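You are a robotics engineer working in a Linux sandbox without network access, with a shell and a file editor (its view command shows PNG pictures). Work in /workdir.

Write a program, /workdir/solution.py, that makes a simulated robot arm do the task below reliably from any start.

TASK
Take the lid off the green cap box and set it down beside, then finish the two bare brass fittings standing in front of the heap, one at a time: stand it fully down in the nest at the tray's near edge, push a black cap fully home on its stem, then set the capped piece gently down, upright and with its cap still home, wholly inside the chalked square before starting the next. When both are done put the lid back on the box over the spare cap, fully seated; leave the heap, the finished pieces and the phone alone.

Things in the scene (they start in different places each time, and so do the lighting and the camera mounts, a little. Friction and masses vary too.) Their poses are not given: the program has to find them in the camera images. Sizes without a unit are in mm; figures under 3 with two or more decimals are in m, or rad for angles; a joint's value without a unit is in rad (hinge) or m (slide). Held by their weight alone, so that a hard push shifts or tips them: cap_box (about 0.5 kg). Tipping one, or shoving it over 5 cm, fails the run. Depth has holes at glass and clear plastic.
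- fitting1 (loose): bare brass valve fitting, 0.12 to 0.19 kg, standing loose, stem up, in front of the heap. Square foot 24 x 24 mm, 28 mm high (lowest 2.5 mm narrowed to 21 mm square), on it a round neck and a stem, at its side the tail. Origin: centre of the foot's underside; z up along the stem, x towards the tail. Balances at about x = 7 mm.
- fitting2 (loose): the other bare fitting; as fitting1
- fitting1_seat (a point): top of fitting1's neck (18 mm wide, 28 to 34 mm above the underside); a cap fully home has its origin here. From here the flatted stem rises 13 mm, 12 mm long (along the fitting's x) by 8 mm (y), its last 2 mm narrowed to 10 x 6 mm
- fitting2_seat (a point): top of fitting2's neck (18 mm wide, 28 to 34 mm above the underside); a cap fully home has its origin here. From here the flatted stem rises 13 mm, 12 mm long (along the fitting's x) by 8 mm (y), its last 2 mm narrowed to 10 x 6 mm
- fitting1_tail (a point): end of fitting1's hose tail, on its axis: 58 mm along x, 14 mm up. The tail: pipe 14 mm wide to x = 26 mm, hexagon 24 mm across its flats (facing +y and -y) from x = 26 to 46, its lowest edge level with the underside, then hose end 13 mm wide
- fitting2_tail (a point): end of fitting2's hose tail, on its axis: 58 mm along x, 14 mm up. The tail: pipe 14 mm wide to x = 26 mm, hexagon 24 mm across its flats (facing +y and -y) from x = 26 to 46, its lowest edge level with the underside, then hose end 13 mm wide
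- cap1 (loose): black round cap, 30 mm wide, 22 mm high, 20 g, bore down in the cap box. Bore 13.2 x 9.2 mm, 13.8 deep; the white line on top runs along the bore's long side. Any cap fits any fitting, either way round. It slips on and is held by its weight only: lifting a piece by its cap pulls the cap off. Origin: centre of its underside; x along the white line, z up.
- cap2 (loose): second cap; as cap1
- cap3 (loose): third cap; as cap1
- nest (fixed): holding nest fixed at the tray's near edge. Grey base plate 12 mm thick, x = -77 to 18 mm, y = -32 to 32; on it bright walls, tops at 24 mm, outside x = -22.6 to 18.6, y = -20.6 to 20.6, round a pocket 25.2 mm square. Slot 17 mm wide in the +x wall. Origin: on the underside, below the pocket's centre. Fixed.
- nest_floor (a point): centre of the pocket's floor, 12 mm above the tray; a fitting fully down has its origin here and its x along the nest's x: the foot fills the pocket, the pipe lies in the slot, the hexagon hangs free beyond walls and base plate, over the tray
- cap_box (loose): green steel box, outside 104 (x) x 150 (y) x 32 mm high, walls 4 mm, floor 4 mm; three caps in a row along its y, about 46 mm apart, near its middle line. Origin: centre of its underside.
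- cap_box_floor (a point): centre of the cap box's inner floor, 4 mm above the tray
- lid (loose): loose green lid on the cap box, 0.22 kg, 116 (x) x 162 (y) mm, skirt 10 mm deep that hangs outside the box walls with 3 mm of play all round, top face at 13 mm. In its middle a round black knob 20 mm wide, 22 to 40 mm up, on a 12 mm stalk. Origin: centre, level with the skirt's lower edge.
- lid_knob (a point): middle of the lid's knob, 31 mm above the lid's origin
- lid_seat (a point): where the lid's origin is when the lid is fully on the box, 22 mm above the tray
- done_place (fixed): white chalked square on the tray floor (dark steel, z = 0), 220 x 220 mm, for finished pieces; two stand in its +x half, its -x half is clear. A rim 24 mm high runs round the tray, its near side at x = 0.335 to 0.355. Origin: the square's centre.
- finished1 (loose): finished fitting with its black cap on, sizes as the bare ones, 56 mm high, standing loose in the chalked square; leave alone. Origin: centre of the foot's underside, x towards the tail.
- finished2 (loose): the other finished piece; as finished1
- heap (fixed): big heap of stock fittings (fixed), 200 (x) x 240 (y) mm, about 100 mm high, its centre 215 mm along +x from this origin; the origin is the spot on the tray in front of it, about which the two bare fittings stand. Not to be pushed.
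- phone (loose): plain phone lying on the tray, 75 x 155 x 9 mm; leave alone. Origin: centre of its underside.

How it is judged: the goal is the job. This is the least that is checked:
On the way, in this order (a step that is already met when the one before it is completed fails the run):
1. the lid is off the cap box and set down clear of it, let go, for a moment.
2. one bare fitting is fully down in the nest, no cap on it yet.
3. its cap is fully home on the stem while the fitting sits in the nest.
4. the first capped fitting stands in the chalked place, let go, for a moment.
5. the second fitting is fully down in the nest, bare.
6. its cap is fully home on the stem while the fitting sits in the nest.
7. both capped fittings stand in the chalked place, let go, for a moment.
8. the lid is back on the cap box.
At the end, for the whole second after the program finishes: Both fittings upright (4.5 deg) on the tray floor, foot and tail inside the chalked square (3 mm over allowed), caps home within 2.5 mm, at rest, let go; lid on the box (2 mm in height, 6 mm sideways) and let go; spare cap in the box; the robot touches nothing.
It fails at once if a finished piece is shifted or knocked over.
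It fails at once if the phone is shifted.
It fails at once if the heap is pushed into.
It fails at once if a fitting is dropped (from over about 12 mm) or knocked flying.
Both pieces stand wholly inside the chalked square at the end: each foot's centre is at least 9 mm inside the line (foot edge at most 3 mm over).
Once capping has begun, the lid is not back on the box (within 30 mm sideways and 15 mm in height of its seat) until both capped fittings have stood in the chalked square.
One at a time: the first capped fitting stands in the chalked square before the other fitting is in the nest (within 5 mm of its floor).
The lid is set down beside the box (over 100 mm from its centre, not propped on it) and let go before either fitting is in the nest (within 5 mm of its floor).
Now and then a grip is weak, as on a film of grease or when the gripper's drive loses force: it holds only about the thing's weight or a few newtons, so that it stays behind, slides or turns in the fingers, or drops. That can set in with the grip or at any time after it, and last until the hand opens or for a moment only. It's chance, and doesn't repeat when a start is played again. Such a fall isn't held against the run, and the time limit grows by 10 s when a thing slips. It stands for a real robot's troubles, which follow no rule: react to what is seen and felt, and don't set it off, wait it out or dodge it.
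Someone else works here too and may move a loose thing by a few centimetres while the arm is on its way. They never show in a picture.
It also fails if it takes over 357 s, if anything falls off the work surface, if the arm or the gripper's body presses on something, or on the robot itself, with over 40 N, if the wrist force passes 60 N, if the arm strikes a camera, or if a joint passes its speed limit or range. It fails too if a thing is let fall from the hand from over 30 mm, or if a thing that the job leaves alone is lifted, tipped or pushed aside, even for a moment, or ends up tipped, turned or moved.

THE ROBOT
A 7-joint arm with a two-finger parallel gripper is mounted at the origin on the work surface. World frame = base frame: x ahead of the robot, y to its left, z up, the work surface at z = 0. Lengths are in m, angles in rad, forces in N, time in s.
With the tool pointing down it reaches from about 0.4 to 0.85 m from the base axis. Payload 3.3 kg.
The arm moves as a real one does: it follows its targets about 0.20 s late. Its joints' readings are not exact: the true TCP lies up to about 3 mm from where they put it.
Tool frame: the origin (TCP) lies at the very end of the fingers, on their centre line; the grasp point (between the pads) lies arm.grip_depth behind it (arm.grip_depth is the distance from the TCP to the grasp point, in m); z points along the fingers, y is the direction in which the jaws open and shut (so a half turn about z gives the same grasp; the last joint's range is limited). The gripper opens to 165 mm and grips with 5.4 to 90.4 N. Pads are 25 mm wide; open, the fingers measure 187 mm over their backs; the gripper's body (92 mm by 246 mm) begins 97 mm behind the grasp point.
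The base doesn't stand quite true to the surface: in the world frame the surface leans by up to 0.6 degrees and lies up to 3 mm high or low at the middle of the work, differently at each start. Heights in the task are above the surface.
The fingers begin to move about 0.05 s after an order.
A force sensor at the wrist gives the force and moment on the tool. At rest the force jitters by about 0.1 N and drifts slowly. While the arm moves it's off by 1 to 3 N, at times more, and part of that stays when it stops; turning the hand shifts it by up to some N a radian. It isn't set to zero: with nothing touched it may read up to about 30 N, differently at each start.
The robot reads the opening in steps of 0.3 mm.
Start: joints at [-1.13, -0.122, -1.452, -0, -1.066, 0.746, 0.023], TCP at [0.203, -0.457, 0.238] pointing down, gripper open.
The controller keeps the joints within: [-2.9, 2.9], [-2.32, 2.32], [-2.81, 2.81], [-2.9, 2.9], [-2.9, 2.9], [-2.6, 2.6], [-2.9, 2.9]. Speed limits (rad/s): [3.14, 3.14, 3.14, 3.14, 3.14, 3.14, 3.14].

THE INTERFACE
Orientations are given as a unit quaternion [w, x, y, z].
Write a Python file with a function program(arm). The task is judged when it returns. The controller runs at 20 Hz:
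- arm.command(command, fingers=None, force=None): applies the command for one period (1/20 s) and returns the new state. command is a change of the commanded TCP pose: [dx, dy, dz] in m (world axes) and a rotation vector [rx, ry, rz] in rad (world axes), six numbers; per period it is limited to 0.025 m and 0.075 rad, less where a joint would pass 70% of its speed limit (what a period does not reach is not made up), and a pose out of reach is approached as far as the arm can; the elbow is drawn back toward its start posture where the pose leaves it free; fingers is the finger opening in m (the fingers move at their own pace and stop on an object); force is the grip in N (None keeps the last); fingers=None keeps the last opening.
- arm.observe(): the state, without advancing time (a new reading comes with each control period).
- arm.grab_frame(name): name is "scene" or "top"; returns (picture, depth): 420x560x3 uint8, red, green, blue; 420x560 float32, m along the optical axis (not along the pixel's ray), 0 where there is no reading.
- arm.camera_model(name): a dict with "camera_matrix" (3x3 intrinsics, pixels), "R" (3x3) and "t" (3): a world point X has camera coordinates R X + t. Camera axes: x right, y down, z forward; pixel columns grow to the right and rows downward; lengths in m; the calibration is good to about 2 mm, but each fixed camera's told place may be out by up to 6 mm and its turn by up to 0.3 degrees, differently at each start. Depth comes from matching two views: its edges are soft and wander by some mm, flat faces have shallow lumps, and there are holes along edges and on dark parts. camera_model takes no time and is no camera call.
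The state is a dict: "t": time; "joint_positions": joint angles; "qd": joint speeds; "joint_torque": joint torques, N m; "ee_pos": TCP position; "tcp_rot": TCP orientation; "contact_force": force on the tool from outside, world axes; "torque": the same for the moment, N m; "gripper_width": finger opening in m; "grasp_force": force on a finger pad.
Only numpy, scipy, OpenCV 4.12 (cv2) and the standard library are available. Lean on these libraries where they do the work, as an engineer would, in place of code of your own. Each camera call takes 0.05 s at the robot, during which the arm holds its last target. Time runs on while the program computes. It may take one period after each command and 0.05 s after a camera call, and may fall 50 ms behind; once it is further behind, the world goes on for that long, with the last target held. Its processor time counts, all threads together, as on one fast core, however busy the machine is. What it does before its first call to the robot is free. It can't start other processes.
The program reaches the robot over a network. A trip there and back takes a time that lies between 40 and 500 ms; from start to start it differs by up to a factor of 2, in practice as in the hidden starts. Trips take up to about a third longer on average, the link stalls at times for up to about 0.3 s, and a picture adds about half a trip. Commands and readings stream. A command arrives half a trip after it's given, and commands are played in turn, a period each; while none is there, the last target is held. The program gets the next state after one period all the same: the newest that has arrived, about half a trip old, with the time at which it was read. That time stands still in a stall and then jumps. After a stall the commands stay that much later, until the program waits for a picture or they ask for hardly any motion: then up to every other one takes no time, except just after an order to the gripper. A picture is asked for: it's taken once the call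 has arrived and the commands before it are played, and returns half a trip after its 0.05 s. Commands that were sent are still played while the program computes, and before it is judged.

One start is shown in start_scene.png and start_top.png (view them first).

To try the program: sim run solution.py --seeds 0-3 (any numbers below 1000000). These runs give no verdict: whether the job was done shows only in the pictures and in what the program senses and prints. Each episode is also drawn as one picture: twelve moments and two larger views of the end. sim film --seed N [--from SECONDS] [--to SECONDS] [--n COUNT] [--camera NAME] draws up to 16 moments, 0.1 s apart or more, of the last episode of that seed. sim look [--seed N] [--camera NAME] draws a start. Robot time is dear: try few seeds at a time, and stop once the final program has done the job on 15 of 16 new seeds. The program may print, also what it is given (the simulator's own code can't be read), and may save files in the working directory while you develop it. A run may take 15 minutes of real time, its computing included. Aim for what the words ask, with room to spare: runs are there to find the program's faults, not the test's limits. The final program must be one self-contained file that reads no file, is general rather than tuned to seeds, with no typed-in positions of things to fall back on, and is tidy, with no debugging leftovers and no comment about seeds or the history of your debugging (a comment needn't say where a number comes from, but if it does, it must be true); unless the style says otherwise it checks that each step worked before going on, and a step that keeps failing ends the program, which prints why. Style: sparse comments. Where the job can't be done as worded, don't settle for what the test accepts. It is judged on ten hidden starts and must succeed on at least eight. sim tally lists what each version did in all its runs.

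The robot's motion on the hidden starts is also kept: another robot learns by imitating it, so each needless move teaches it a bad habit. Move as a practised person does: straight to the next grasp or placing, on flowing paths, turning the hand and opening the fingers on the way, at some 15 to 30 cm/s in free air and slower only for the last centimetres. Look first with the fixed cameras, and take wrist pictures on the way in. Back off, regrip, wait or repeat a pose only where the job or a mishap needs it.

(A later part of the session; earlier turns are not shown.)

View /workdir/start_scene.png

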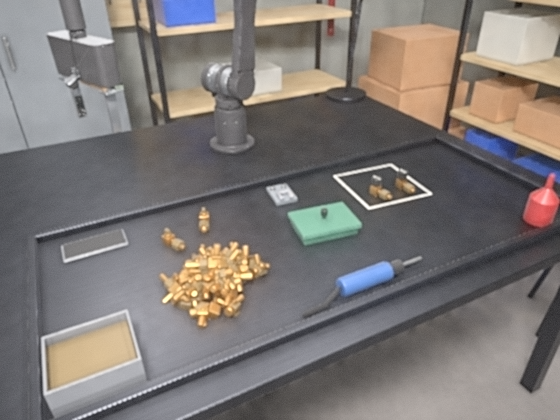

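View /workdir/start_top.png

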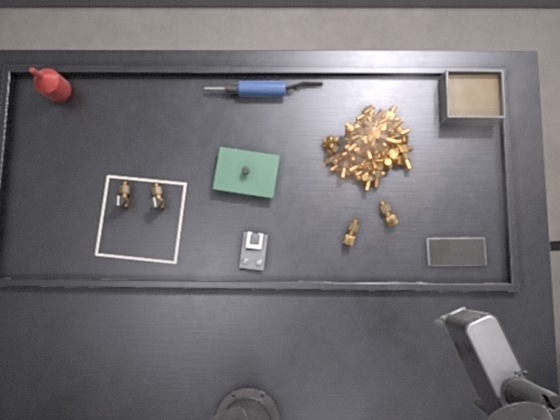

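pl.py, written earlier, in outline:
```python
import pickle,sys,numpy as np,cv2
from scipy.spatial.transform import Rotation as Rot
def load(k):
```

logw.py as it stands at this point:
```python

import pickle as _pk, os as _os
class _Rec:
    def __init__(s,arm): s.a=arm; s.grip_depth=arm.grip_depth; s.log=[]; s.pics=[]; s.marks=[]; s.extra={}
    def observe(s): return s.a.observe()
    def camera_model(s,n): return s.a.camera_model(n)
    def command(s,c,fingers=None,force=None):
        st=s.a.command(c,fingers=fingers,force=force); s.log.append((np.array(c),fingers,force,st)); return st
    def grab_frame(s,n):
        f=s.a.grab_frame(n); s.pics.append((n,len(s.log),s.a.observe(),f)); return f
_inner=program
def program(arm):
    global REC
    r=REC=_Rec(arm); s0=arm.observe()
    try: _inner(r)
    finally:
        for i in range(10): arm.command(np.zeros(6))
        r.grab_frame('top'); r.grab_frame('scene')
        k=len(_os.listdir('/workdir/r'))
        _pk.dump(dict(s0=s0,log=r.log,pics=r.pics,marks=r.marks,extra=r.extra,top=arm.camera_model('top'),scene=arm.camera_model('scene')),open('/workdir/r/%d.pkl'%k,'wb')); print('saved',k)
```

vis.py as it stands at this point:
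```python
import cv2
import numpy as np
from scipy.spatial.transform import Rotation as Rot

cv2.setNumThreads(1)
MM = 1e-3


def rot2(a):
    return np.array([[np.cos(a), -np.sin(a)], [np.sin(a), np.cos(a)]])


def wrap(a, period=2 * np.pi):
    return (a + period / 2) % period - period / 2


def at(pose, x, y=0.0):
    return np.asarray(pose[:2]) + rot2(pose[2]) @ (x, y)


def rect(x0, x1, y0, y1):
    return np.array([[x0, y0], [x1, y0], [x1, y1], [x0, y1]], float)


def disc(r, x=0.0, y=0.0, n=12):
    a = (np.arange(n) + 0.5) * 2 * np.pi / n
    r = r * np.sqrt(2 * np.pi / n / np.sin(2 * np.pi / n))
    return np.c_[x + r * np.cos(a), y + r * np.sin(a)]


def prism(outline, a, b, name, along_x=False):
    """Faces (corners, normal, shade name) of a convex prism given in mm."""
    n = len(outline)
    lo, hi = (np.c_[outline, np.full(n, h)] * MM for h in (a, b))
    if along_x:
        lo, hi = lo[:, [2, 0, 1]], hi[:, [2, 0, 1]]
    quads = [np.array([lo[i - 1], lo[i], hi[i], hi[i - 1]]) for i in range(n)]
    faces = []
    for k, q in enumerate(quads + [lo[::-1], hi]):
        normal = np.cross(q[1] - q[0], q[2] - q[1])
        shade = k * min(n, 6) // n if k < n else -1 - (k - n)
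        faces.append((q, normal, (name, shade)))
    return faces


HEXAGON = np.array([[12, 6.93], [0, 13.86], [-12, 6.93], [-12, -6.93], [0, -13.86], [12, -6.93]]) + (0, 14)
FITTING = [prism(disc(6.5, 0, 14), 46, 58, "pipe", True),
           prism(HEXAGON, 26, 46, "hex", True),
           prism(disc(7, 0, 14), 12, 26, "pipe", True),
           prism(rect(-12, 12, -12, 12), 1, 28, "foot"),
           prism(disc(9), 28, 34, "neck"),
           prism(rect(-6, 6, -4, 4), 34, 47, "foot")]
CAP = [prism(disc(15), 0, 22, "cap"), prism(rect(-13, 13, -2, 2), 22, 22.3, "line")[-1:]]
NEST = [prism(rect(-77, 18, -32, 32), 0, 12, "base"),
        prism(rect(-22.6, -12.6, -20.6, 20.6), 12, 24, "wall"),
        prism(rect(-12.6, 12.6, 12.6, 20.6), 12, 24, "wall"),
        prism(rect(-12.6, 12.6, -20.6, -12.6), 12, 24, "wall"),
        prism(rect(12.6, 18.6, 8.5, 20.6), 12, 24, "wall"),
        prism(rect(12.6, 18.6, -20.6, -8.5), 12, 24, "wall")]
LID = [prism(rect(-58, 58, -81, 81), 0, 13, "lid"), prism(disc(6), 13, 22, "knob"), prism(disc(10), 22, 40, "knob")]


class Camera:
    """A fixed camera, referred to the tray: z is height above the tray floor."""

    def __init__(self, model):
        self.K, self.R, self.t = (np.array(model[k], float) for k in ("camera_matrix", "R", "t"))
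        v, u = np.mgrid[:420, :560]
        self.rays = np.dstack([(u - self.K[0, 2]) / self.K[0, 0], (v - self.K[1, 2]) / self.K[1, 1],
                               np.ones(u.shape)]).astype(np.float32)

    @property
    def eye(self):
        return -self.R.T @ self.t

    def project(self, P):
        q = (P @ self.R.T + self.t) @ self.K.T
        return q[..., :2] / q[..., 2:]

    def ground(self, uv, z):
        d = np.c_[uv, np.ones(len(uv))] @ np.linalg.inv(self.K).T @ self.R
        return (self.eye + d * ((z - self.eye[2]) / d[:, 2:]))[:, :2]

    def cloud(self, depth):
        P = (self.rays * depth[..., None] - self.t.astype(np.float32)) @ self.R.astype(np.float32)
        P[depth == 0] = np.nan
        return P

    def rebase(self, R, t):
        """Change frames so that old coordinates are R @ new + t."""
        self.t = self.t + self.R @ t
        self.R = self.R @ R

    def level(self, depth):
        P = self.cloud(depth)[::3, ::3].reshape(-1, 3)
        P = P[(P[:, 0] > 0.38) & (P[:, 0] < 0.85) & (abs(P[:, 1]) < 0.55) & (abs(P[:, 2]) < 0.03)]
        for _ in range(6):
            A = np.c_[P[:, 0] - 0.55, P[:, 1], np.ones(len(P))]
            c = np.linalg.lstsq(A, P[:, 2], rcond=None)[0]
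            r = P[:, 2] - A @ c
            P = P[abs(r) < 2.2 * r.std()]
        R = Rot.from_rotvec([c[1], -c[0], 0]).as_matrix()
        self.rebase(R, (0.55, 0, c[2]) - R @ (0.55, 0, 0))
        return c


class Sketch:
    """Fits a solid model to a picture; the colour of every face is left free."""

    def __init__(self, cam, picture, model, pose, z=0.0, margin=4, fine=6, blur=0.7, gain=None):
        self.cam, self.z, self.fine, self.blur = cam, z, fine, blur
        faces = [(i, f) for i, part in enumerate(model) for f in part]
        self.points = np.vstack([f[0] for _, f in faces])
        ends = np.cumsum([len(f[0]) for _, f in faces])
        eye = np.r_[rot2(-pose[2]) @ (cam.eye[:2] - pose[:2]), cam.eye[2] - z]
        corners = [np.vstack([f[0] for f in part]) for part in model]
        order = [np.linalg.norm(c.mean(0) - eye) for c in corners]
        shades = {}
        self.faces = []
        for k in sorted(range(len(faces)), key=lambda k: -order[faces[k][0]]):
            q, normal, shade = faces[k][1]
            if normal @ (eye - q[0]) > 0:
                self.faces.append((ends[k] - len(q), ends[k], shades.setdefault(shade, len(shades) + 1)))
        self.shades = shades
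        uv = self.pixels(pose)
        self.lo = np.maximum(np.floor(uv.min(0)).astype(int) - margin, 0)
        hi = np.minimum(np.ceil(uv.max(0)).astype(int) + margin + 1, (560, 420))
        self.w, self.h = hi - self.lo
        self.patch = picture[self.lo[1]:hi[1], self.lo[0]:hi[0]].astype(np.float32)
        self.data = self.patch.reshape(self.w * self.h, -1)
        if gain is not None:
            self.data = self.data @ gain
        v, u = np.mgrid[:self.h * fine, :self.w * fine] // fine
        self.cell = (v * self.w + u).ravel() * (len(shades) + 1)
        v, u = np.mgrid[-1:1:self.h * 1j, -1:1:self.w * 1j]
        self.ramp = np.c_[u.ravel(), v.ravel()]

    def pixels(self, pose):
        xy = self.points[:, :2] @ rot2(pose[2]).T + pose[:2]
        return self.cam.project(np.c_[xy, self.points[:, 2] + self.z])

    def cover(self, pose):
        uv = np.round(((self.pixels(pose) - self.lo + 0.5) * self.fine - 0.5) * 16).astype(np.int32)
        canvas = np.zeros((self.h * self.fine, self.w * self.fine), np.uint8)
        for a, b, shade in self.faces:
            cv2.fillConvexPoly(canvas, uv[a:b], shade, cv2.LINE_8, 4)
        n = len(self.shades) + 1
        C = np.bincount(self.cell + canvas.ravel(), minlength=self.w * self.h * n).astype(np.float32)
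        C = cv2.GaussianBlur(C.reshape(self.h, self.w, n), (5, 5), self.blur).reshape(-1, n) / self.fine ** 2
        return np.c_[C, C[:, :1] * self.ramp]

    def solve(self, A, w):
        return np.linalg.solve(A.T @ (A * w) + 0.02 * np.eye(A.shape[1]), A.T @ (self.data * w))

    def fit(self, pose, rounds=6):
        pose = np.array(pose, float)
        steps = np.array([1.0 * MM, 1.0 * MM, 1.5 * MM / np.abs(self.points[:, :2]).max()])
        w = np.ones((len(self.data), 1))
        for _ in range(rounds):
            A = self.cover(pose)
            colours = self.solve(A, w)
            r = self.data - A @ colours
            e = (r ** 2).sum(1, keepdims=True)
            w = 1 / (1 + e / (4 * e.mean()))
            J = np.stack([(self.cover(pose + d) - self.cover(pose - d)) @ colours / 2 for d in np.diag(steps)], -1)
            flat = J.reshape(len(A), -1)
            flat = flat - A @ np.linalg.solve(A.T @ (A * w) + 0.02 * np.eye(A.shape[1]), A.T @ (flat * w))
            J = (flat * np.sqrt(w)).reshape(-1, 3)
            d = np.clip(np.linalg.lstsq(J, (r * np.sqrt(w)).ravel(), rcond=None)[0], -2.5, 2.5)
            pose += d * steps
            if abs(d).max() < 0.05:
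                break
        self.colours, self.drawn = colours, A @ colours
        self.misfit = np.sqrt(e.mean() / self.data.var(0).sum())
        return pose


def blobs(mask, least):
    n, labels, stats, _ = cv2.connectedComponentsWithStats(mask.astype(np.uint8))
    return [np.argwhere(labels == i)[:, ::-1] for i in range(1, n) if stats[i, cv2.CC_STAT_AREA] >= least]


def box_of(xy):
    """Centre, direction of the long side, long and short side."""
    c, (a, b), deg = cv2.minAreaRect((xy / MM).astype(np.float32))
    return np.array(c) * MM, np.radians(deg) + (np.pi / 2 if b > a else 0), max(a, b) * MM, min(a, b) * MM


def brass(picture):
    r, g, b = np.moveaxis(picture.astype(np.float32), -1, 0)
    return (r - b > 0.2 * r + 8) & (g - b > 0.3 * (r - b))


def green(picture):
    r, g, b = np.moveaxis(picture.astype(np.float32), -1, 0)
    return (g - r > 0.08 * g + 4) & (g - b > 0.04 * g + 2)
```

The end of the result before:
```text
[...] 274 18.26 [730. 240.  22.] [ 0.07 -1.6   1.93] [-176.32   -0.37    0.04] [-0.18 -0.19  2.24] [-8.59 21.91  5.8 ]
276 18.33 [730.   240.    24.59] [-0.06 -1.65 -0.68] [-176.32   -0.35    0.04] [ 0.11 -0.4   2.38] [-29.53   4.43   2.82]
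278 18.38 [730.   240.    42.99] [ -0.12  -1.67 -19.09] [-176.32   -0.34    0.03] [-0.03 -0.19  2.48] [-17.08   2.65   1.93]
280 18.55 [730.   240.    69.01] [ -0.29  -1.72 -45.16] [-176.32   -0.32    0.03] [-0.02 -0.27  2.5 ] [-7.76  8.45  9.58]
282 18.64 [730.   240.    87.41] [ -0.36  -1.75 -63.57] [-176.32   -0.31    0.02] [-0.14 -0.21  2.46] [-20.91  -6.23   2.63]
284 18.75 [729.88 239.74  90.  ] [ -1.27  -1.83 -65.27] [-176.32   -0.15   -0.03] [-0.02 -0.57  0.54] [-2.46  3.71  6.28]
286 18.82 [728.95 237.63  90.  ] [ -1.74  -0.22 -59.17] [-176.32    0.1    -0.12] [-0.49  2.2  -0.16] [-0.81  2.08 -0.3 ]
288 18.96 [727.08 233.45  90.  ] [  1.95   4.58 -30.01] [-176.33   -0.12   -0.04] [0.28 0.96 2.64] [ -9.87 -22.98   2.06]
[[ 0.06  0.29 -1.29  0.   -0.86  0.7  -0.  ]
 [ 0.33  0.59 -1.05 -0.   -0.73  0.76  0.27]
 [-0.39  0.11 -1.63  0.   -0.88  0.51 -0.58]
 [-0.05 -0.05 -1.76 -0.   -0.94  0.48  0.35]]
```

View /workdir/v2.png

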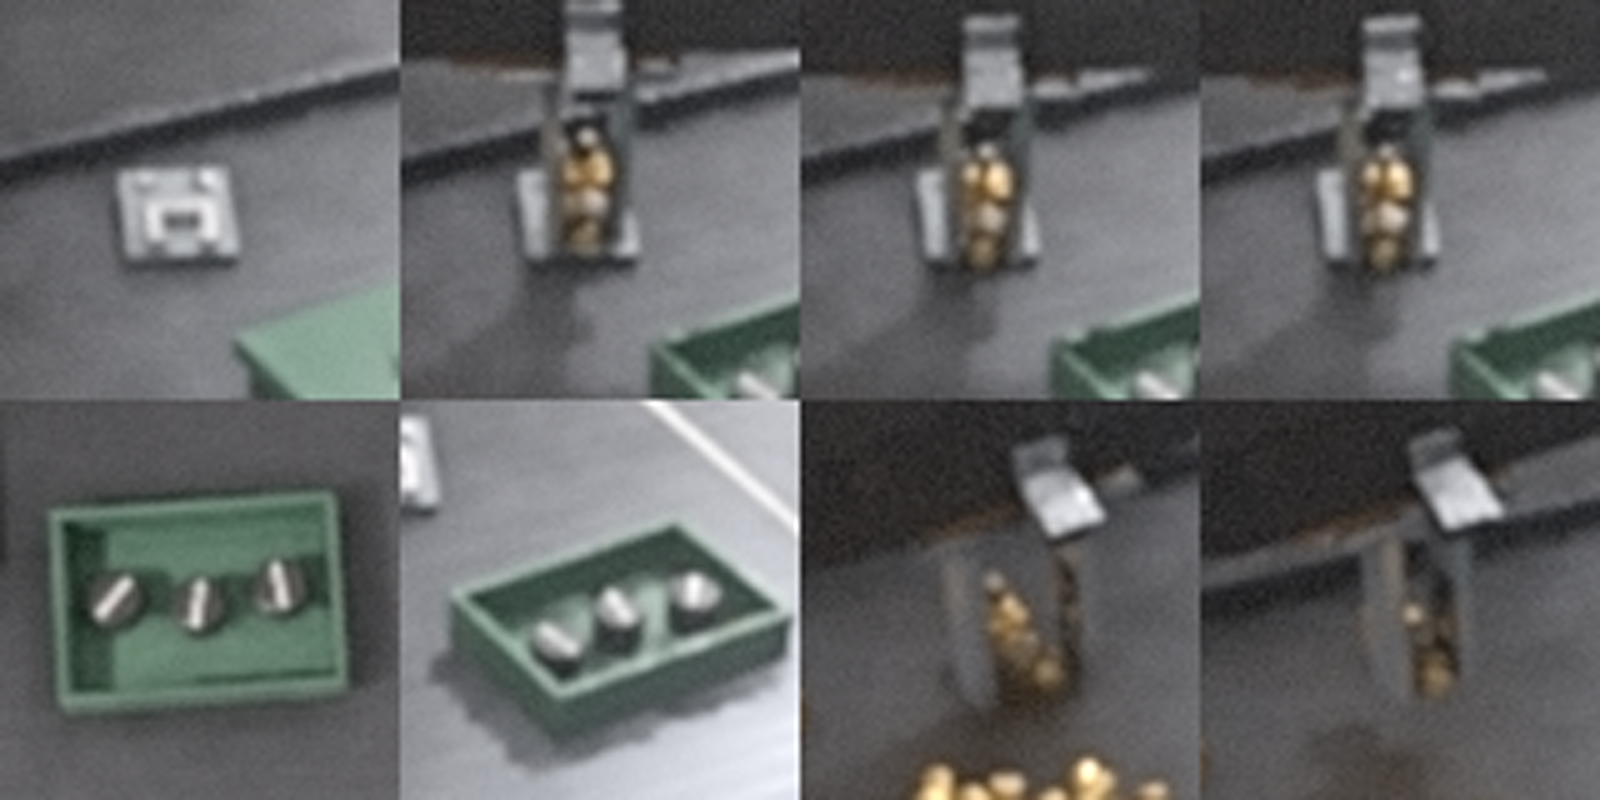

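```bash
cd /workdir; python3 - <<'E'
s=open('e1.py').read()
s=s[:s.index('def program')]+'''
def program(arm):
    h=H(arm); cam,o,pl=survey(arm); lid=o['lid'][0]; nest=o['nest'][0]; fit=o['fit'][0]; side=-np.sign(fit[1])
    h.go([*lid[:2],.11],np.pi/2+lid[2],f=.05,v=.3); h.look()
    h.go([*lid[:2],.042]); mark('touch'); h.touch([0,0,-1],.008,2,.02); h.go(h.p+[0,0,.004]); h.wait(.6,0,40); h.look()
    h.go([*lid[:2],.075]); h.go([*lid[:2],.075],np.pi+lid[2])
    c=h.p.copy()
    for d in ([0,.03,0],[0,-.03,0],[0,.03,0],[0,-.03,0],[.03,0,0],[-.03,0,0],[0,0,.03],[0,0,-.012],[0,.003,0],[0,-.003,0]):
        h.go(c+d,v=.1); h.wait(.2); h.go(c,v=.06); h.wait(.5); arm.grab_frame('top')
    h.go([.74,side*.26,.075],np.pi/2+lid[2]); h.go([.74,side*.26,.022]); h.touch([0,0,-1],.008,3,.025); h.wait(.4,.05); h.look()
    h.go([.74,side*.26,.08]); h.go([*fit[:2],.08],np.pi+fit[2],v=.3); h.look()
'''
open('e2.py','w').write(s)
E
cat vis.py e2.py logw.py > x.py; sim run x.py --seeds 1; cat > t2.py <<'E'
from pl import *
from vis import *
np.set_printoptions(precision=2,suppress=True,linewidth=200)
o=load(1); P=o['pics']; cam=Camera(o['top']); cam.level(P[0][3][1])
def g(im): im=im.astype(np.float32); return cv2.GaussianBlur(im[...,1]-im[...,0],(0,0),1)
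ref=P[6][3][0]; m=green(ref); b=max(blobs(m,50),key=len); lo=b.min(0)-4; hi=b.max(0)+5; lo[1]=hi[1]-14
for k in range(6,16):
    W=np.eye(2,3,dtype=np.float32); W[:,2]=lo
    _,W=cv2.findTransformECC(g(ref)[lo[1]:hi[1],lo[0]:hi[0]],g(P[k][3][0]),W,cv2.MOTION_TRANSLATION,(3,100,1e-6),None,1)
    d=(W[:,2]-lo)[::-1]*-2.55
    print(k,d,(P[k][2]['ee_pos']-P[6][2]['ee_pos'])*1e3)
T=[P[i][3][0] for i in (2,4,6,16,18,19)]
cv2.imwrite('v2.png',np.vstack([np.hstack(T[:3]),np.hstack(T[3:])])[...,::-1])
E
python3 t2.py
```

View /workdir/v2.png

```text
seed 1: ran (47.33 s, 1.2 s of it while the program computed)
  peaks (forces smoothed over 0.04 s; joint_speed as a share of its limit): {'wrist_N': 14.04, 'joint_speed': 0.31}
  printed:
    {'lid': [array([ 0.63922578,  0.00406339, -0.02737529])], 'fit': [array([ 0.48860495,  0.38593869, -0.44707912]), array([0.45548992, 0.25751613, 0.32006021])], 'nest': [array([0.46118581, 0.04759602, 0.36331978])]} [-0.01127421  0.00467345 -0.00441326]
    touch [639.23   4.06  30.8 ] [640.52   3.35  36.54] [-2.51 -0.34 13.37]
    touch [ 740.  -260.     7.6] [ 742.14 -260.96   14.14] [-1.94  0.9  12.94]
    saved 1
seed 1 drawn, picture: /workdir/pics/film_6_1.png
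1 run
6 [-0. -0.] [0. 0. 0.]
7 [-0.3   1.33] [-0.33  1.53 -0.55]
8 [0.22 0.07] [-0.1   0.    0.04]
9 [0.01 1.26] [-0.23  1.44 -0.15]
10 [-0.02  0.72] [-0.13  0.74  0.05]
11 [-0.16  0.69] [-0.3   0.66  0.09]
12 [-0.04  0.67] [-0.13  0.66  0.19]
13 [0.03 0.59] [-0.22  0.66 -0.09]
14 [-0.03  0.74] [-0.15  0.27  0.1 ]
15 [-0.13  1.07] [-0.22  1.85  0.09]
```

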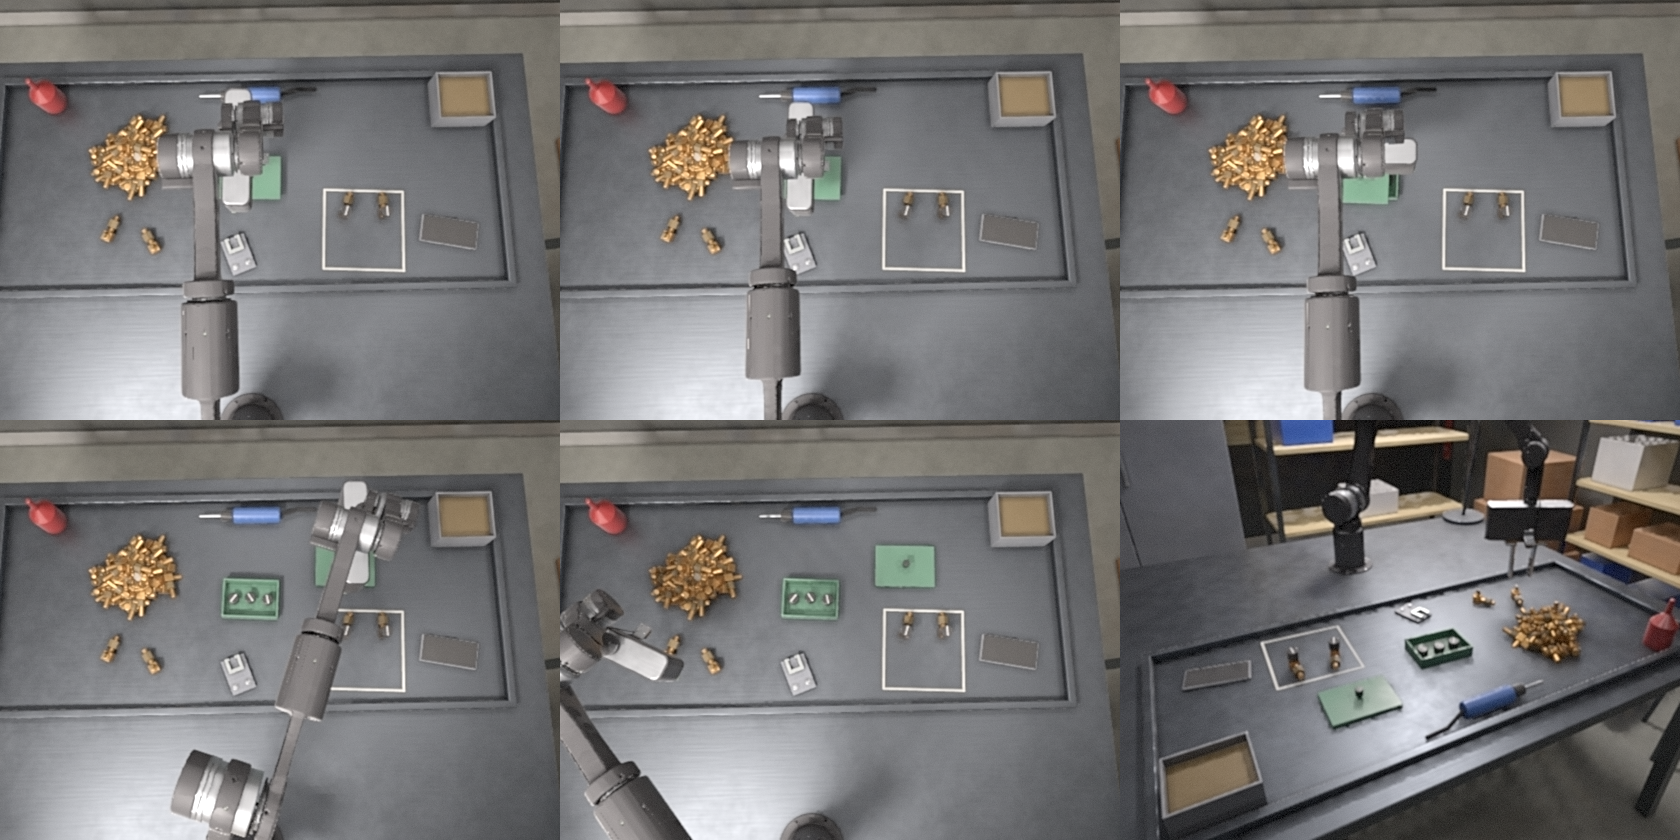

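```bash
cd /workdir; python3 - <<'E'
s=open('vis.py').read()
s=s.replace("fine=6, blur=0.7, gain=None):","fine=6, blur=1.1, luma=1.0, pre=0.9):")
s=s.replace("""        self.patch = picture[self.lo[1]:hi[1], self.lo[0]:hi[0]].astype(np.float32)
        self.data = self.patch.reshape(self.w * self.h, -1)
        if gain is not None:
            self.data = self.data @ gain
""","""        self.patch = cv2.cvtColor(picture[self.lo[1]:hi[1], self.lo[0]:hi[0]].astype(np.float32), cv2.COLOR_RGB2YCrCb)
        self.patch[..., 0] = luma * cv2.GaussianBlur(self.patch[..., 0], (0, 0), pre)
        self.data = self.patch.reshape(-1, 3)
""").replace("(5, 5), self.blur","(7, 7), self.blur")
open('vis.py','w').write(s)
E
cat > t3.py <<'E'
from vis import *
import pickle,time,sys
np.set_printoptions(precision=1,suppress=True,linewidth=200)
D=[]
for k in range(4):
    o=pickle.load(open('d/s%d.pkl'%k,'rb'))
    cams={}
    for n in ('top','scene'):
        cams[n]=Camera(o[n+'_m']); cams[n].level(o[n][0][1])
    cam=cams['top']; pic,dep=o['top'][0]; P=cam.cloud(dep); H=cv2.blur(np.nan_to_num(P[...,2]),(3,3))
    tray=(P[...,0]>.365)&(P[...,0]<.8)&(abs(P[...,1])<.43)
    fits=[]
    c,a,L,W=box_of(cam.ground(max(blobs(green(pic),100),key=len),.035)); lid=np.r_[c,wrap(a-np.pi/2,np.pi)]
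    for b in blobs((H>.007)&tray,60):
        xy=cam.ground(b,.015); c,a,L,W=box_of(xy); h=H[b[:,1],b[:,0]]
        br=brass(pic)[b[:,1],b[:,0]].mean(); a=wrap(a,np.pi)
        if .08<L<.115 and .055<W<.085 and br<.1 and abs(c[1])<.2: nest=np.r_[at([*c,a],.029),a]
        if .05<L<.09 and br>.4 and h.max()<.048 and c[0]<.56: fits.append(np.r_[at([*c,a],-.021),a])
    def F(n,M,p,z=0,j=0,**kw):
        p=Sketch(cams[n],o[n][j][0],M,p,z,margin=5,**kw).fit(p,10); s=Sketch(cams[n],o[n][j][0],M,p,z,**kw); return s.fit(p),s
    nest,_=F('top',NEST,nest); n2,_=F('scene',NEST,nest)
    print('seed',k,'nest diff',(n2-nest)*[1e3,1e3,57])
    for kw in (dict(luma=1),dict(luma=.3),dict(luma=0),dict(luma=1,pre=.1,blur=.5)):
        a,s=F('top',NEST,nest,**kw); b,s2=F('top',LID,lid,.022,**kw); print(' nest/lid',kw,(a-nest)*[1e3,1e3,57],'%.2f'%s.misfit,(b-lid)*[1e3,1e3,57],'%.2f'%s2.misfit)
    for sc in (.98,.99,1,1.01,1.02):
        M=[[(q*[sc,sc,1],n,s) for q,n,s in p] for p in LID]; print('  sc',sc,'%.3f'%F('top',M,lid,.022,luma=0)[1].misfit,end='')
    print()
    for f in fits:
        f,_=F('top',FITTING,f,luma=0)
        for kw in (dict(luma=1),dict(luma=.4),dict(luma=.2),dict(luma=0),dict(luma=0,blur=.8),dict(luma=0,blur=1.4)):
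            a,s=F('top',FITTING,f,**kw); a1,_=F('top',FITTING,f,j=1,**kw); b,s2=F('scene',FITTING,a+n2-nest,**kw)
            L=lambda p:np.r_[rot2(-f[2])@p[:2]*1e3,p[2]*57]
            print('   ',kw,L(a-f),L(a1-f),'%.2f'%s.misfit,'scene',L(b-f-(n2-nest)*[1,1,0]),'%.2f'%s2.misfit)
        print()
E
OMP_NUM_THREADS=1 python3 t3.py
```

```text
seed 0 nest diff [-0.9 -1.7 -0.7]
 nest/lid {'luma': 1} [-0.   0.  -0.1] 0.27 [ 0.   0.9 -0.3] 0.28
 nest/lid {'luma': 0.3} [ 0.1  0.1 -0. ] 0.27 [ 0.2  1.  -0.3] 0.24
 nest/lid {'luma': 0} [ 2.6  1.8 -0.1] 0.38 [ 0.5  1.  -0.2] 0.15
 nest/lid {'luma': 1, 'pre': 0.1, 'blur': 0.5} [ 0.6  1.1 -0.4] 0.35 [ 0.1  1.  -0.3] 0.31
  sc 0.98 0.169  sc 0.99 0.154  sc 1 0.145  sc 1.01 0.143  sc 1.02 0.149
    {'luma': 1} [-0.4 -4.6  0.3] [-0.4 -4.7  0.3] 0.40 scene [-1.8  1.  -1.5] 0.39
    {'luma': 0.4} [-0.6 -0.7 -0.6] [-0.6 -1.2 -0.5] 0.35 scene [-1.7  1.1 -1.3] 0.32
    {'luma': 0.2} [-0.3  0.1 -0.5] [-0.3  0.1 -0.6] 0.25 scene [-1.2  0.8 -1.2] 0.26
    {'luma': 0} [ 0. -0. -0.] [ 0. -0.  0.] 0.18 scene [-0.2  0.6 -0.9] 0.22
    {'luma': 0, 'blur': 0.8} [-0.1  0.1 -0.2] [-0.   0.1 -0.2] 0.24 scene [-0.5  0.5 -0.4] 0.27
    {'luma': 0, 'blur': 1.4} [-0.  -0.1  0. ] [ 0. -0. -0.] 0.13 scene [ 0.6  0.3 -1.3] 0.20

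    {'luma': 1} [-0.6  1.5 -1.9] [-0.5  1.5 -1.9] 0.42 scene [-3.   1.2  1. ] 0.39
    {'luma': 0.4} [-0.4  1.  -1.4] [-0.4  0.9 -1.4] 0.33 scene [-2.3  1.3  0.5] 0.33
    {'luma': 0.2} [-0.2  0.4 -0.7] [-0.1  0.4 -0.7] 0.25 scene [-1.5  1.4  0.1] 0.26
    {'luma': 0} [ 0. -0.  0.] [ 0. -0. -0.] 0.16 scene [-0.   1.2 -0.5] 0.21
    {'luma': 0, 'blur': 0.8} [-0.  0. -0.] [-0.   0.  -0.1] 0.22 scene [-1.   1.2  0.3] 0.26
    {'luma': 0, 'blur': 1.4} [-0.  0. -0.] [-0.   0.  -0.1] 0.12 scene [ 0.2  1.3 -0.8] 0.18

seed 1 nest diff [-4.3  5.6  0.8]
 nest/lid {'luma': 1} [ 0.1 -0.1 -0.2] 0.31 [-0.7  1.8  0.1] 0.29
 nest/lid {'luma': 0.3} [-0.   0.1  0.1] 0.30 [-0.1  1.7  0.1] 0.26
 nest/lid {'luma': 0} [ 0.5 -0.3  0.4] 0.50 [1.7 1.6 0.2] 0.15
 nest/lid {'luma': 1, 'pre': 0.1, 'blur': 0.5} [0.2 0.2 0.5] 0.36 [1.  2.1 0.2] 0.34
  sc 0.98 0.164  sc 0.99 0.151  sc 1 0.146  sc 1.01 0.145  sc 1.02 0.152
    {'luma': 1} [-3.2 -1.9  0.4] [-3.3 -1.8 -0.1] 0.43 scene [-0.5 -0.   2.4] 0.34
    {'luma': 0.4} [-2.4 -1.7  1. ] [-2.4 -1.7  0.7] 0.33 scene [-0.5  0.3  1.7] 0.34
    {'luma': 0.2} [-1.5 -0.9  0.2] [-1.6 -0.8 -0. ] 0.25 scene [-0.7  0.9  1.1] 0.35
    {'luma': 0} [0.  0.  0.1] [ 0. -0.  0.] 0.17 scene [-0.6  0.3  1.2] 0.33
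    {'luma': 0, 'blur': 0.8} [0.1 0.1 0.2] [0.  0.1 0.1] 0.22 scene [-0.1  0.5  1.1] 0.36
    {'luma': 0, 'blur': 1.4} [-0.1 -0.1 -0.1] [-0.1 -0.2 -0.2] 0.13 scene [-0.8  0.3  1.2] 0.31

    {'luma': 1} [ 0.2 -6.3 -1.1] [ 0.2 -6.4 -0.8] 0.49 scene [-8.  -0.   2.7] 0.23
    {'luma': 0.4} [ 0.6 -4.4 -0.3] [ 0.5 -4.4 -0.4] 0.43 scene [-5.3 -0.3  2.6] 0.23
    {'luma': 0.2} [ 0.8 -2.5 -0.2] [ 0.7 -2.8  0.3] 0.33 scene [-1.4 -0.7  2.5] 0.26
    {'luma': 0} [ 0.1 -0.1  0.1] [ 0.  -0.1  0. ] 0.17 scene [ 1.7 -0.8  1.7] 0.24
    {'luma': 0, 'blur': 0.8} [-0.1 -0.1  0.1] [-0.  -0.   0.1] 0.23 scene [ 0.8 -0.6  1.9] 0.28
    {'luma': 0, 'blur': 1.4} [ 0.2 -0.4  0.3] [ 0.2 -0.4  0.1] 0.12 scene [ 0.9 -1.   1.8] 0.26

seed 2 nest diff [ 4.1 -5.1 -0.9]
 nest/lid {'luma': 1} [ 0.9  0.1 -0.4] 0.37 [-0.6 -0.4 -0.5] 0.24
 nest/lid {'luma': 0.3} [0.6 0.2 0.1] 0.37 [-0.7 -0.4 -0.5] 0.21
 nest/lid {'luma': 0} [ 2.8  4.  -0.2] 0.32 [-0.8 -0.5 -0.6] 0.15
 nest/lid {'luma': 1, 'pre': 0.1, 'blur': 0.5} [ 0.6  1.4 -0.1] 0.49 [-0.8 -0.5 -0.4] 0.26
  sc 0.98 0.185  sc 0.99 0.168  sc 1 0.154  sc 1.01 0.154  sc 1.02 0.166
    {'luma': 1} [ 2.2 -3.3 -0.3] [ 2.2 -3.1 -0.8] 0.38 scene [ 8.7 -3.2 -4.7] 0.53
    {'luma': 0.4} [ 1.7 -2.7  0.4] [ 1.6 -2.6  0.2] 0.29 scene [ 8.  -5.3 -1.8] 0.55
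    {'luma': 0.2} [ 1.  -1.7  0.9] [ 1.  -1.8  1.1] 0.23 scene [ 7.2 -6.5  0. ] 0.55
    {'luma': 0} [ 0.2 -0.1  0.1] [ 0.1 -0.2  0.1] 0.17 scene [ 4.9 -6.3  1.2] 0.55
    {'luma': 0, 'blur': 0.8} [ 0.  -0.  -0.3] [ 0.  -0.  -0.3] 0.23 scene [ 3.  -5.3  1.9] 0.53
    {'luma': 0, 'blur': 1.4} [ 0.4 -0.5  0.9] [ 0.3 -0.6  0.8] 0.12 scene [ 6.2 -7.   1.6] 0.54

    {'luma': 1} [-1.1 -4.8 -1. ] [-1.  -4.7 -1.1] 0.52 scene [  4.5 -13.6  -7.6] 0.45
    {'luma': 0.4} [-0.9 -3.  -0.7] [-0.9 -3.  -0.9] 0.41 scene [  2.1 -11.   -4. ] 0.44
    {'luma': 0.2} [-0.4 -1.2 -0.2] [-0.4 -1.2 -0.1] 0.29 scene [ -0.4 -10.1   5.9] 0.44
    {'luma': 0} [0. 0. 0.] [-0.  0. -0.] 0.14 scene [-4.2 -0.7  0.7] 0.27
    {'luma': 0, 'blur': 0.8} [-0.  -0.1  0.1] [-0.  0.  0.] 0.20 scene [-4.  -1.4  1.7] 0.33
    {'luma': 0, 'blur': 1.4} [ 0.1  0.1 -0.2] [ 0.   0.1 -0.1] 0.10 scene [-4.8  0.4  0.3] 0.22

seed 3 nest diff [-8.6  5.3 -0.7]
 nest/lid {'luma': 1} [-0.1 -0.1  0.1] 0.31 [-0.6  0.2 -0.1] 0.25
 nest/lid {'luma': 0.3} [ 0.2 -0.1  0.1] 0.31 [ 0.4  0.9 -0.1] 0.22
 nest/lid {'luma': 0} [ 1.8  0.2 -0.5] 0.45 [ 1.8  1.4 -0.1] 0.14
 nest/lid {'luma': 1, 'pre': 0.1, 'blur': 0.5} [0.5 1.  0.2] 0.38 [ 0.8  1.6 -0.1] 0.30
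  sc 0.98 0.158  sc 0.99 0.145  sc 1 0.138  sc 1.01 0.136  sc 1.02 0.142
    {'luma': 1} [-1.9  2.4 -1.6] [-1.8  2.2 -1.5] 0.30 scene [-0.2 -0.8 -2.7] 0.50
    {'luma': 0.4} [-1.2  0.8 -1.2] [-1.2  0.7 -1.1] 0.26 scene [ 0.1 -0.9 -2. ] 0.46
    {'luma': 0.2} [-0.6  0.4 -0.9] [-0.7  0.4 -0.8] 0.21 scene [-0.1 -1.  -1.2] 0.41
    {'luma': 0} [ 0. -0. -0.] [-0.   0.  -0.1] 0.17 scene [-0.1 -1.  -1.1] 0.37
    {'luma': 0, 'blur': 0.8} [-0.1  0.3 -0.2] [-0.1  0.3 -0.2] 0.23 scene [ 0.1 -0.8 -1.4] 0.40
    {'luma': 0, 'blur': 1.4} [ 0.1 -0.3  0.1] [ 0.  -0.2 -0.3] 0.12 scene [-0.5 -1.3  0. ] 0.35

    {'luma': 1} [-1.6  2.7 -1.8] [-1.6  2.9 -1.8] 0.26 scene [ 1.7 -1.5 -1.8] 0.24
    {'luma': 0.4} [-1.4  1.8 -1.5] [-1.4  1.9 -1.4] 0.24 scene [ 3.2 -1.1 -1.6] 0.24
    {'luma': 0.2} [-0.9  0.8 -0.7] [-0.9  1.  -0.8] 0.22 scene [ 3.2 -1.  -1.3] 0.24
    {'luma': 0} [ 0.1 -0.   0.1] [0.1 0.  0.2] 0.18 scene [ 3.2 -1.  -1. ] 0.24
    {'luma': 0, 'blur': 0.8} [-0.   0.1 -0.1] [-0.  0. -0.] 0.24 scene [ 2.7 -0.6 -1.5] 0.28
    {'luma': 0, 'blur': 1.4} [-0.   0.2 -0.2] [ 0.   0.1 -0.1] 0.14 scene [ 3.4 -1.1 -1.2] 0.20
```

```bash
cd /workdir; cat > t4.py <<'E'
from vis import *
from pl import load
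import pickle,time,sys
np.set_printoptions(precision=1,suppress=True,linewidth=200)
def flat(outline,z,name): return [(np.c_[outline,np.full(len(outline),z)]*MM,np.array([0,0,1.]),name)]
def aprons(x0,x1,y0,y1,z,d,name): return [f for i,r in enumerate([rect(x0-d,x0+d,y0,y1),rect(x1-d,x1+d,y0,y1),rect(x0,x1,y0-d,y0+d),rect(x0,x1,y1-d,y1+d)]) for f in flat(r,z,(name,i))]
def nest_model(d):
    W=[rect(-22.6, -12.6, -20.6, 20.6),rect(-12.6, 12.6, 12.6, 20.6),rect(-12.6, 12.6, -20.6, -12.6),rect(12.6, 18.6, 8.5, 20.6),rect(12.6, 18.6, -20.6, -8.5)]
    return [(aprons(-77,18,-32,32,0,d,'a') if d else [])+flat(rect(-77,18,-32,32),12,'base')+([f for i,r in enumerate([rect(-22.6-d,-20,-20.6,20.6),rect(-22.6,18,-20.6-d,-18),rect(-22.6,18,18,20.6+d)]) for f in flat(r,12,('b',i))] if d else [])+flat(rect(-14,14,-14,14),12,'pocket')+[f for r in W for f in flat(r,24,'wall')]]
tiles=[]
def show(s):
    a=np.hstack([s.patch[...,0],s.drawn.reshape(s.patch.shape)[...,0],128+2*(s.patch-s.drawn.reshape(s.patch.shape))[...,0]]).clip(0,255).astype(np.uint8)
    f=min(900/a.shape[1],300/a.shape[0]); a=cv2.resize(a,None,fx=f,fy=f,interpolation=cv2.INTER_NEAREST)
    t=np.zeros((302,905),np.uint8); t[:a.shape[0],:a.shape[1]]=a; tiles.append(t)
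for k,nest in enumerate([(474.28,-20.56,-22.4),(448.75,-27.75,2.9),(460.9,47.5,20.8),(461.5,-17.2,-18.7)]):
    o=pickle.load(open('d/s%d.pkl'%k,'rb')); cam=Camera(o['top_m']); cam.level(o['top'][0][1]); nest=np.array(nest)*[MM,MM,np.pi/180]
    def F(M,p,z=0,j=0,**kw):
        p=Sketch(cam,o['top'][j][0],M,p,z,margin=5,**kw).fit(p,10); s=Sketch(cam,o['top'][j][0],M,p,z,**kw); return s.fit(p),s
    print(k)
    for d in (0,6,10):
      for kw in (dict(pre=.9,blur=1.0),dict(pre=.5,blur=.6)):
        a,s=F(nest_model(d),nest,**kw); b,_=F(nest_model(d),nest+[.002,-.002,.03],j=1,**kw); print(' ',d,kw,(a-nest)*[1e3,1e3,57],(b-nest)*[1e3,1e3,57],'%.2f'%s.misfit)
        if d==6 and kw['pre']==.5: show(s)
for k,j in((0,10),(1,18)):
    o=load(k); cam=Camera(o['top']); cam.level(o['pics'][0][3][1]); pic=o['pics'][j][3][0]
    c=cam.project(np.array([[.66,.03,.03],[.639,.004,.03]][k])).astype(int)
    t=np.zeros((302,905),np.uint8); pp=cv2.cvtColor(pic[c[1]-16:c[1]+16,c[0]-28:c[0]+28],cv2.COLOR_RGB2YCrCb)
    t[:256,:896]=cv2.resize(np.hstack([pp[...,0],np.clip((pp[...,1].astype(int)-128)*8+220,0,255).astype(np.uint8)]),None,fx=8,fy=8,interpolation=cv2.INTER_NEAREST); tiles.append(t)
cv2.imwrite('v.png',np.vstack([np.hstack(tiles[i:i+2]) for i in range(0,len(tiles),2)]))
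E
OMP_NUM_THREADS=1 python3 t4.py
```

View /workdir/v.png

```text
0
  0 {'pre': 0.9, 'blur': 1.0} [0.9 2.2 0.1] [0.9 2.3 0.1] 0.29
  0 {'pre': 0.5, 'blur': 0.6} [0.9 1.9 0. ] [0.9 1.9 0.1] 0.32
  6 {'pre': 0.9, 'blur': 1.0} [0.9 1.5 0.4] [0.9 1.4 0.3] 0.20
  6 {'pre': 0.5, 'blur': 0.6} [0.8 1.4 0.3] [0.9 1.4 0.3] 0.24
  10 {'pre': 0.9, 'blur': 1.0} [1.2 1.6 0.1] [1.2 1.6 0.1] 0.18
  10 {'pre': 0.5, 'blur': 0.6} [1.1 1.6 0.1] [1.1 1.6 0.1] 0.22
1
  0 {'pre': 0.9, 'blur': 1.0} [0.6 1.2 0.8] [0.6 1.2 0.8] 0.29
  0 {'pre': 0.5, 'blur': 0.6} [0.5 0.8 0.8] [0.5 0.8 0.8] 0.33
  6 {'pre': 0.9, 'blur': 1.0} [-0.1  0.4  1. ] [-0.1  0.4  1. ] 0.21
  6 {'pre': 0.5, 'blur': 0.6} [0.1 0.3 1. ] [0.1 0.3 1.1] 0.25
  10 {'pre': 0.9, 'blur': 1.0} [0.3 0.7 0.7] [0.3 0.7 0.7] 0.21
  10 {'pre': 0.5, 'blur': 0.6} [0.4 0.5 0.7] [0.4 0.5 0.7] 0.26
2
  0 {'pre': 0.9, 'blur': 1.0} [-0.3  3.2 -0.3] [-0.2  3.1 -0.4] 0.45
  0 {'pre': 0.5, 'blur': 0.6} [-0.1  2.8 -0.4] [-0.1  2.9 -0.3] 0.48
  6 {'pre': 0.9, 'blur': 1.0} [0.7 2.5 0.1] [0.8 2.6 0.1] 0.31
  6 {'pre': 0.5, 'blur': 0.6} [ 0.6  2.4 -0. ] [0.6 2.4 0. ] 0.39
  10 {'pre': 0.9, 'blur': 1.0} [ 0.6  2.9 -0.3] [ 0.6  2.9 -0.3] 0.40
  10 {'pre': 0.5, 'blur': 0.6} [ 0.5  2.7 -0.3] [ 0.5  2.7 -0.3] 0.42
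3
  0 {'pre': 0.9, 'blur': 1.0} [0.9 1.9 0.8] [0.9 1.9 0.8] 0.30
  0 {'pre': 0.5, 'blur': 0.6} [0.9 1.4 0.6] [0.9 1.4 0.6] 0.34
  6 {'pre': 0.9, 'blur': 1.0} [0.5 0.4 0.5] [0.6 0.3 0.5] 0.22
  6 {'pre': 0.5, 'blur': 0.6} [0.6 0.3 0.3] [0.6 0.2 0.3] 0.27
  10 {'pre': 0.9, 'blur': 1.0} [0.9 0.7 0.3] [0.9 0.6 0.2] 0.19
  10 {'pre': 0.5, 'blur': 0.6} [0.8 0.6 0.2] [0.8 0.5 0.1] 0.23
```

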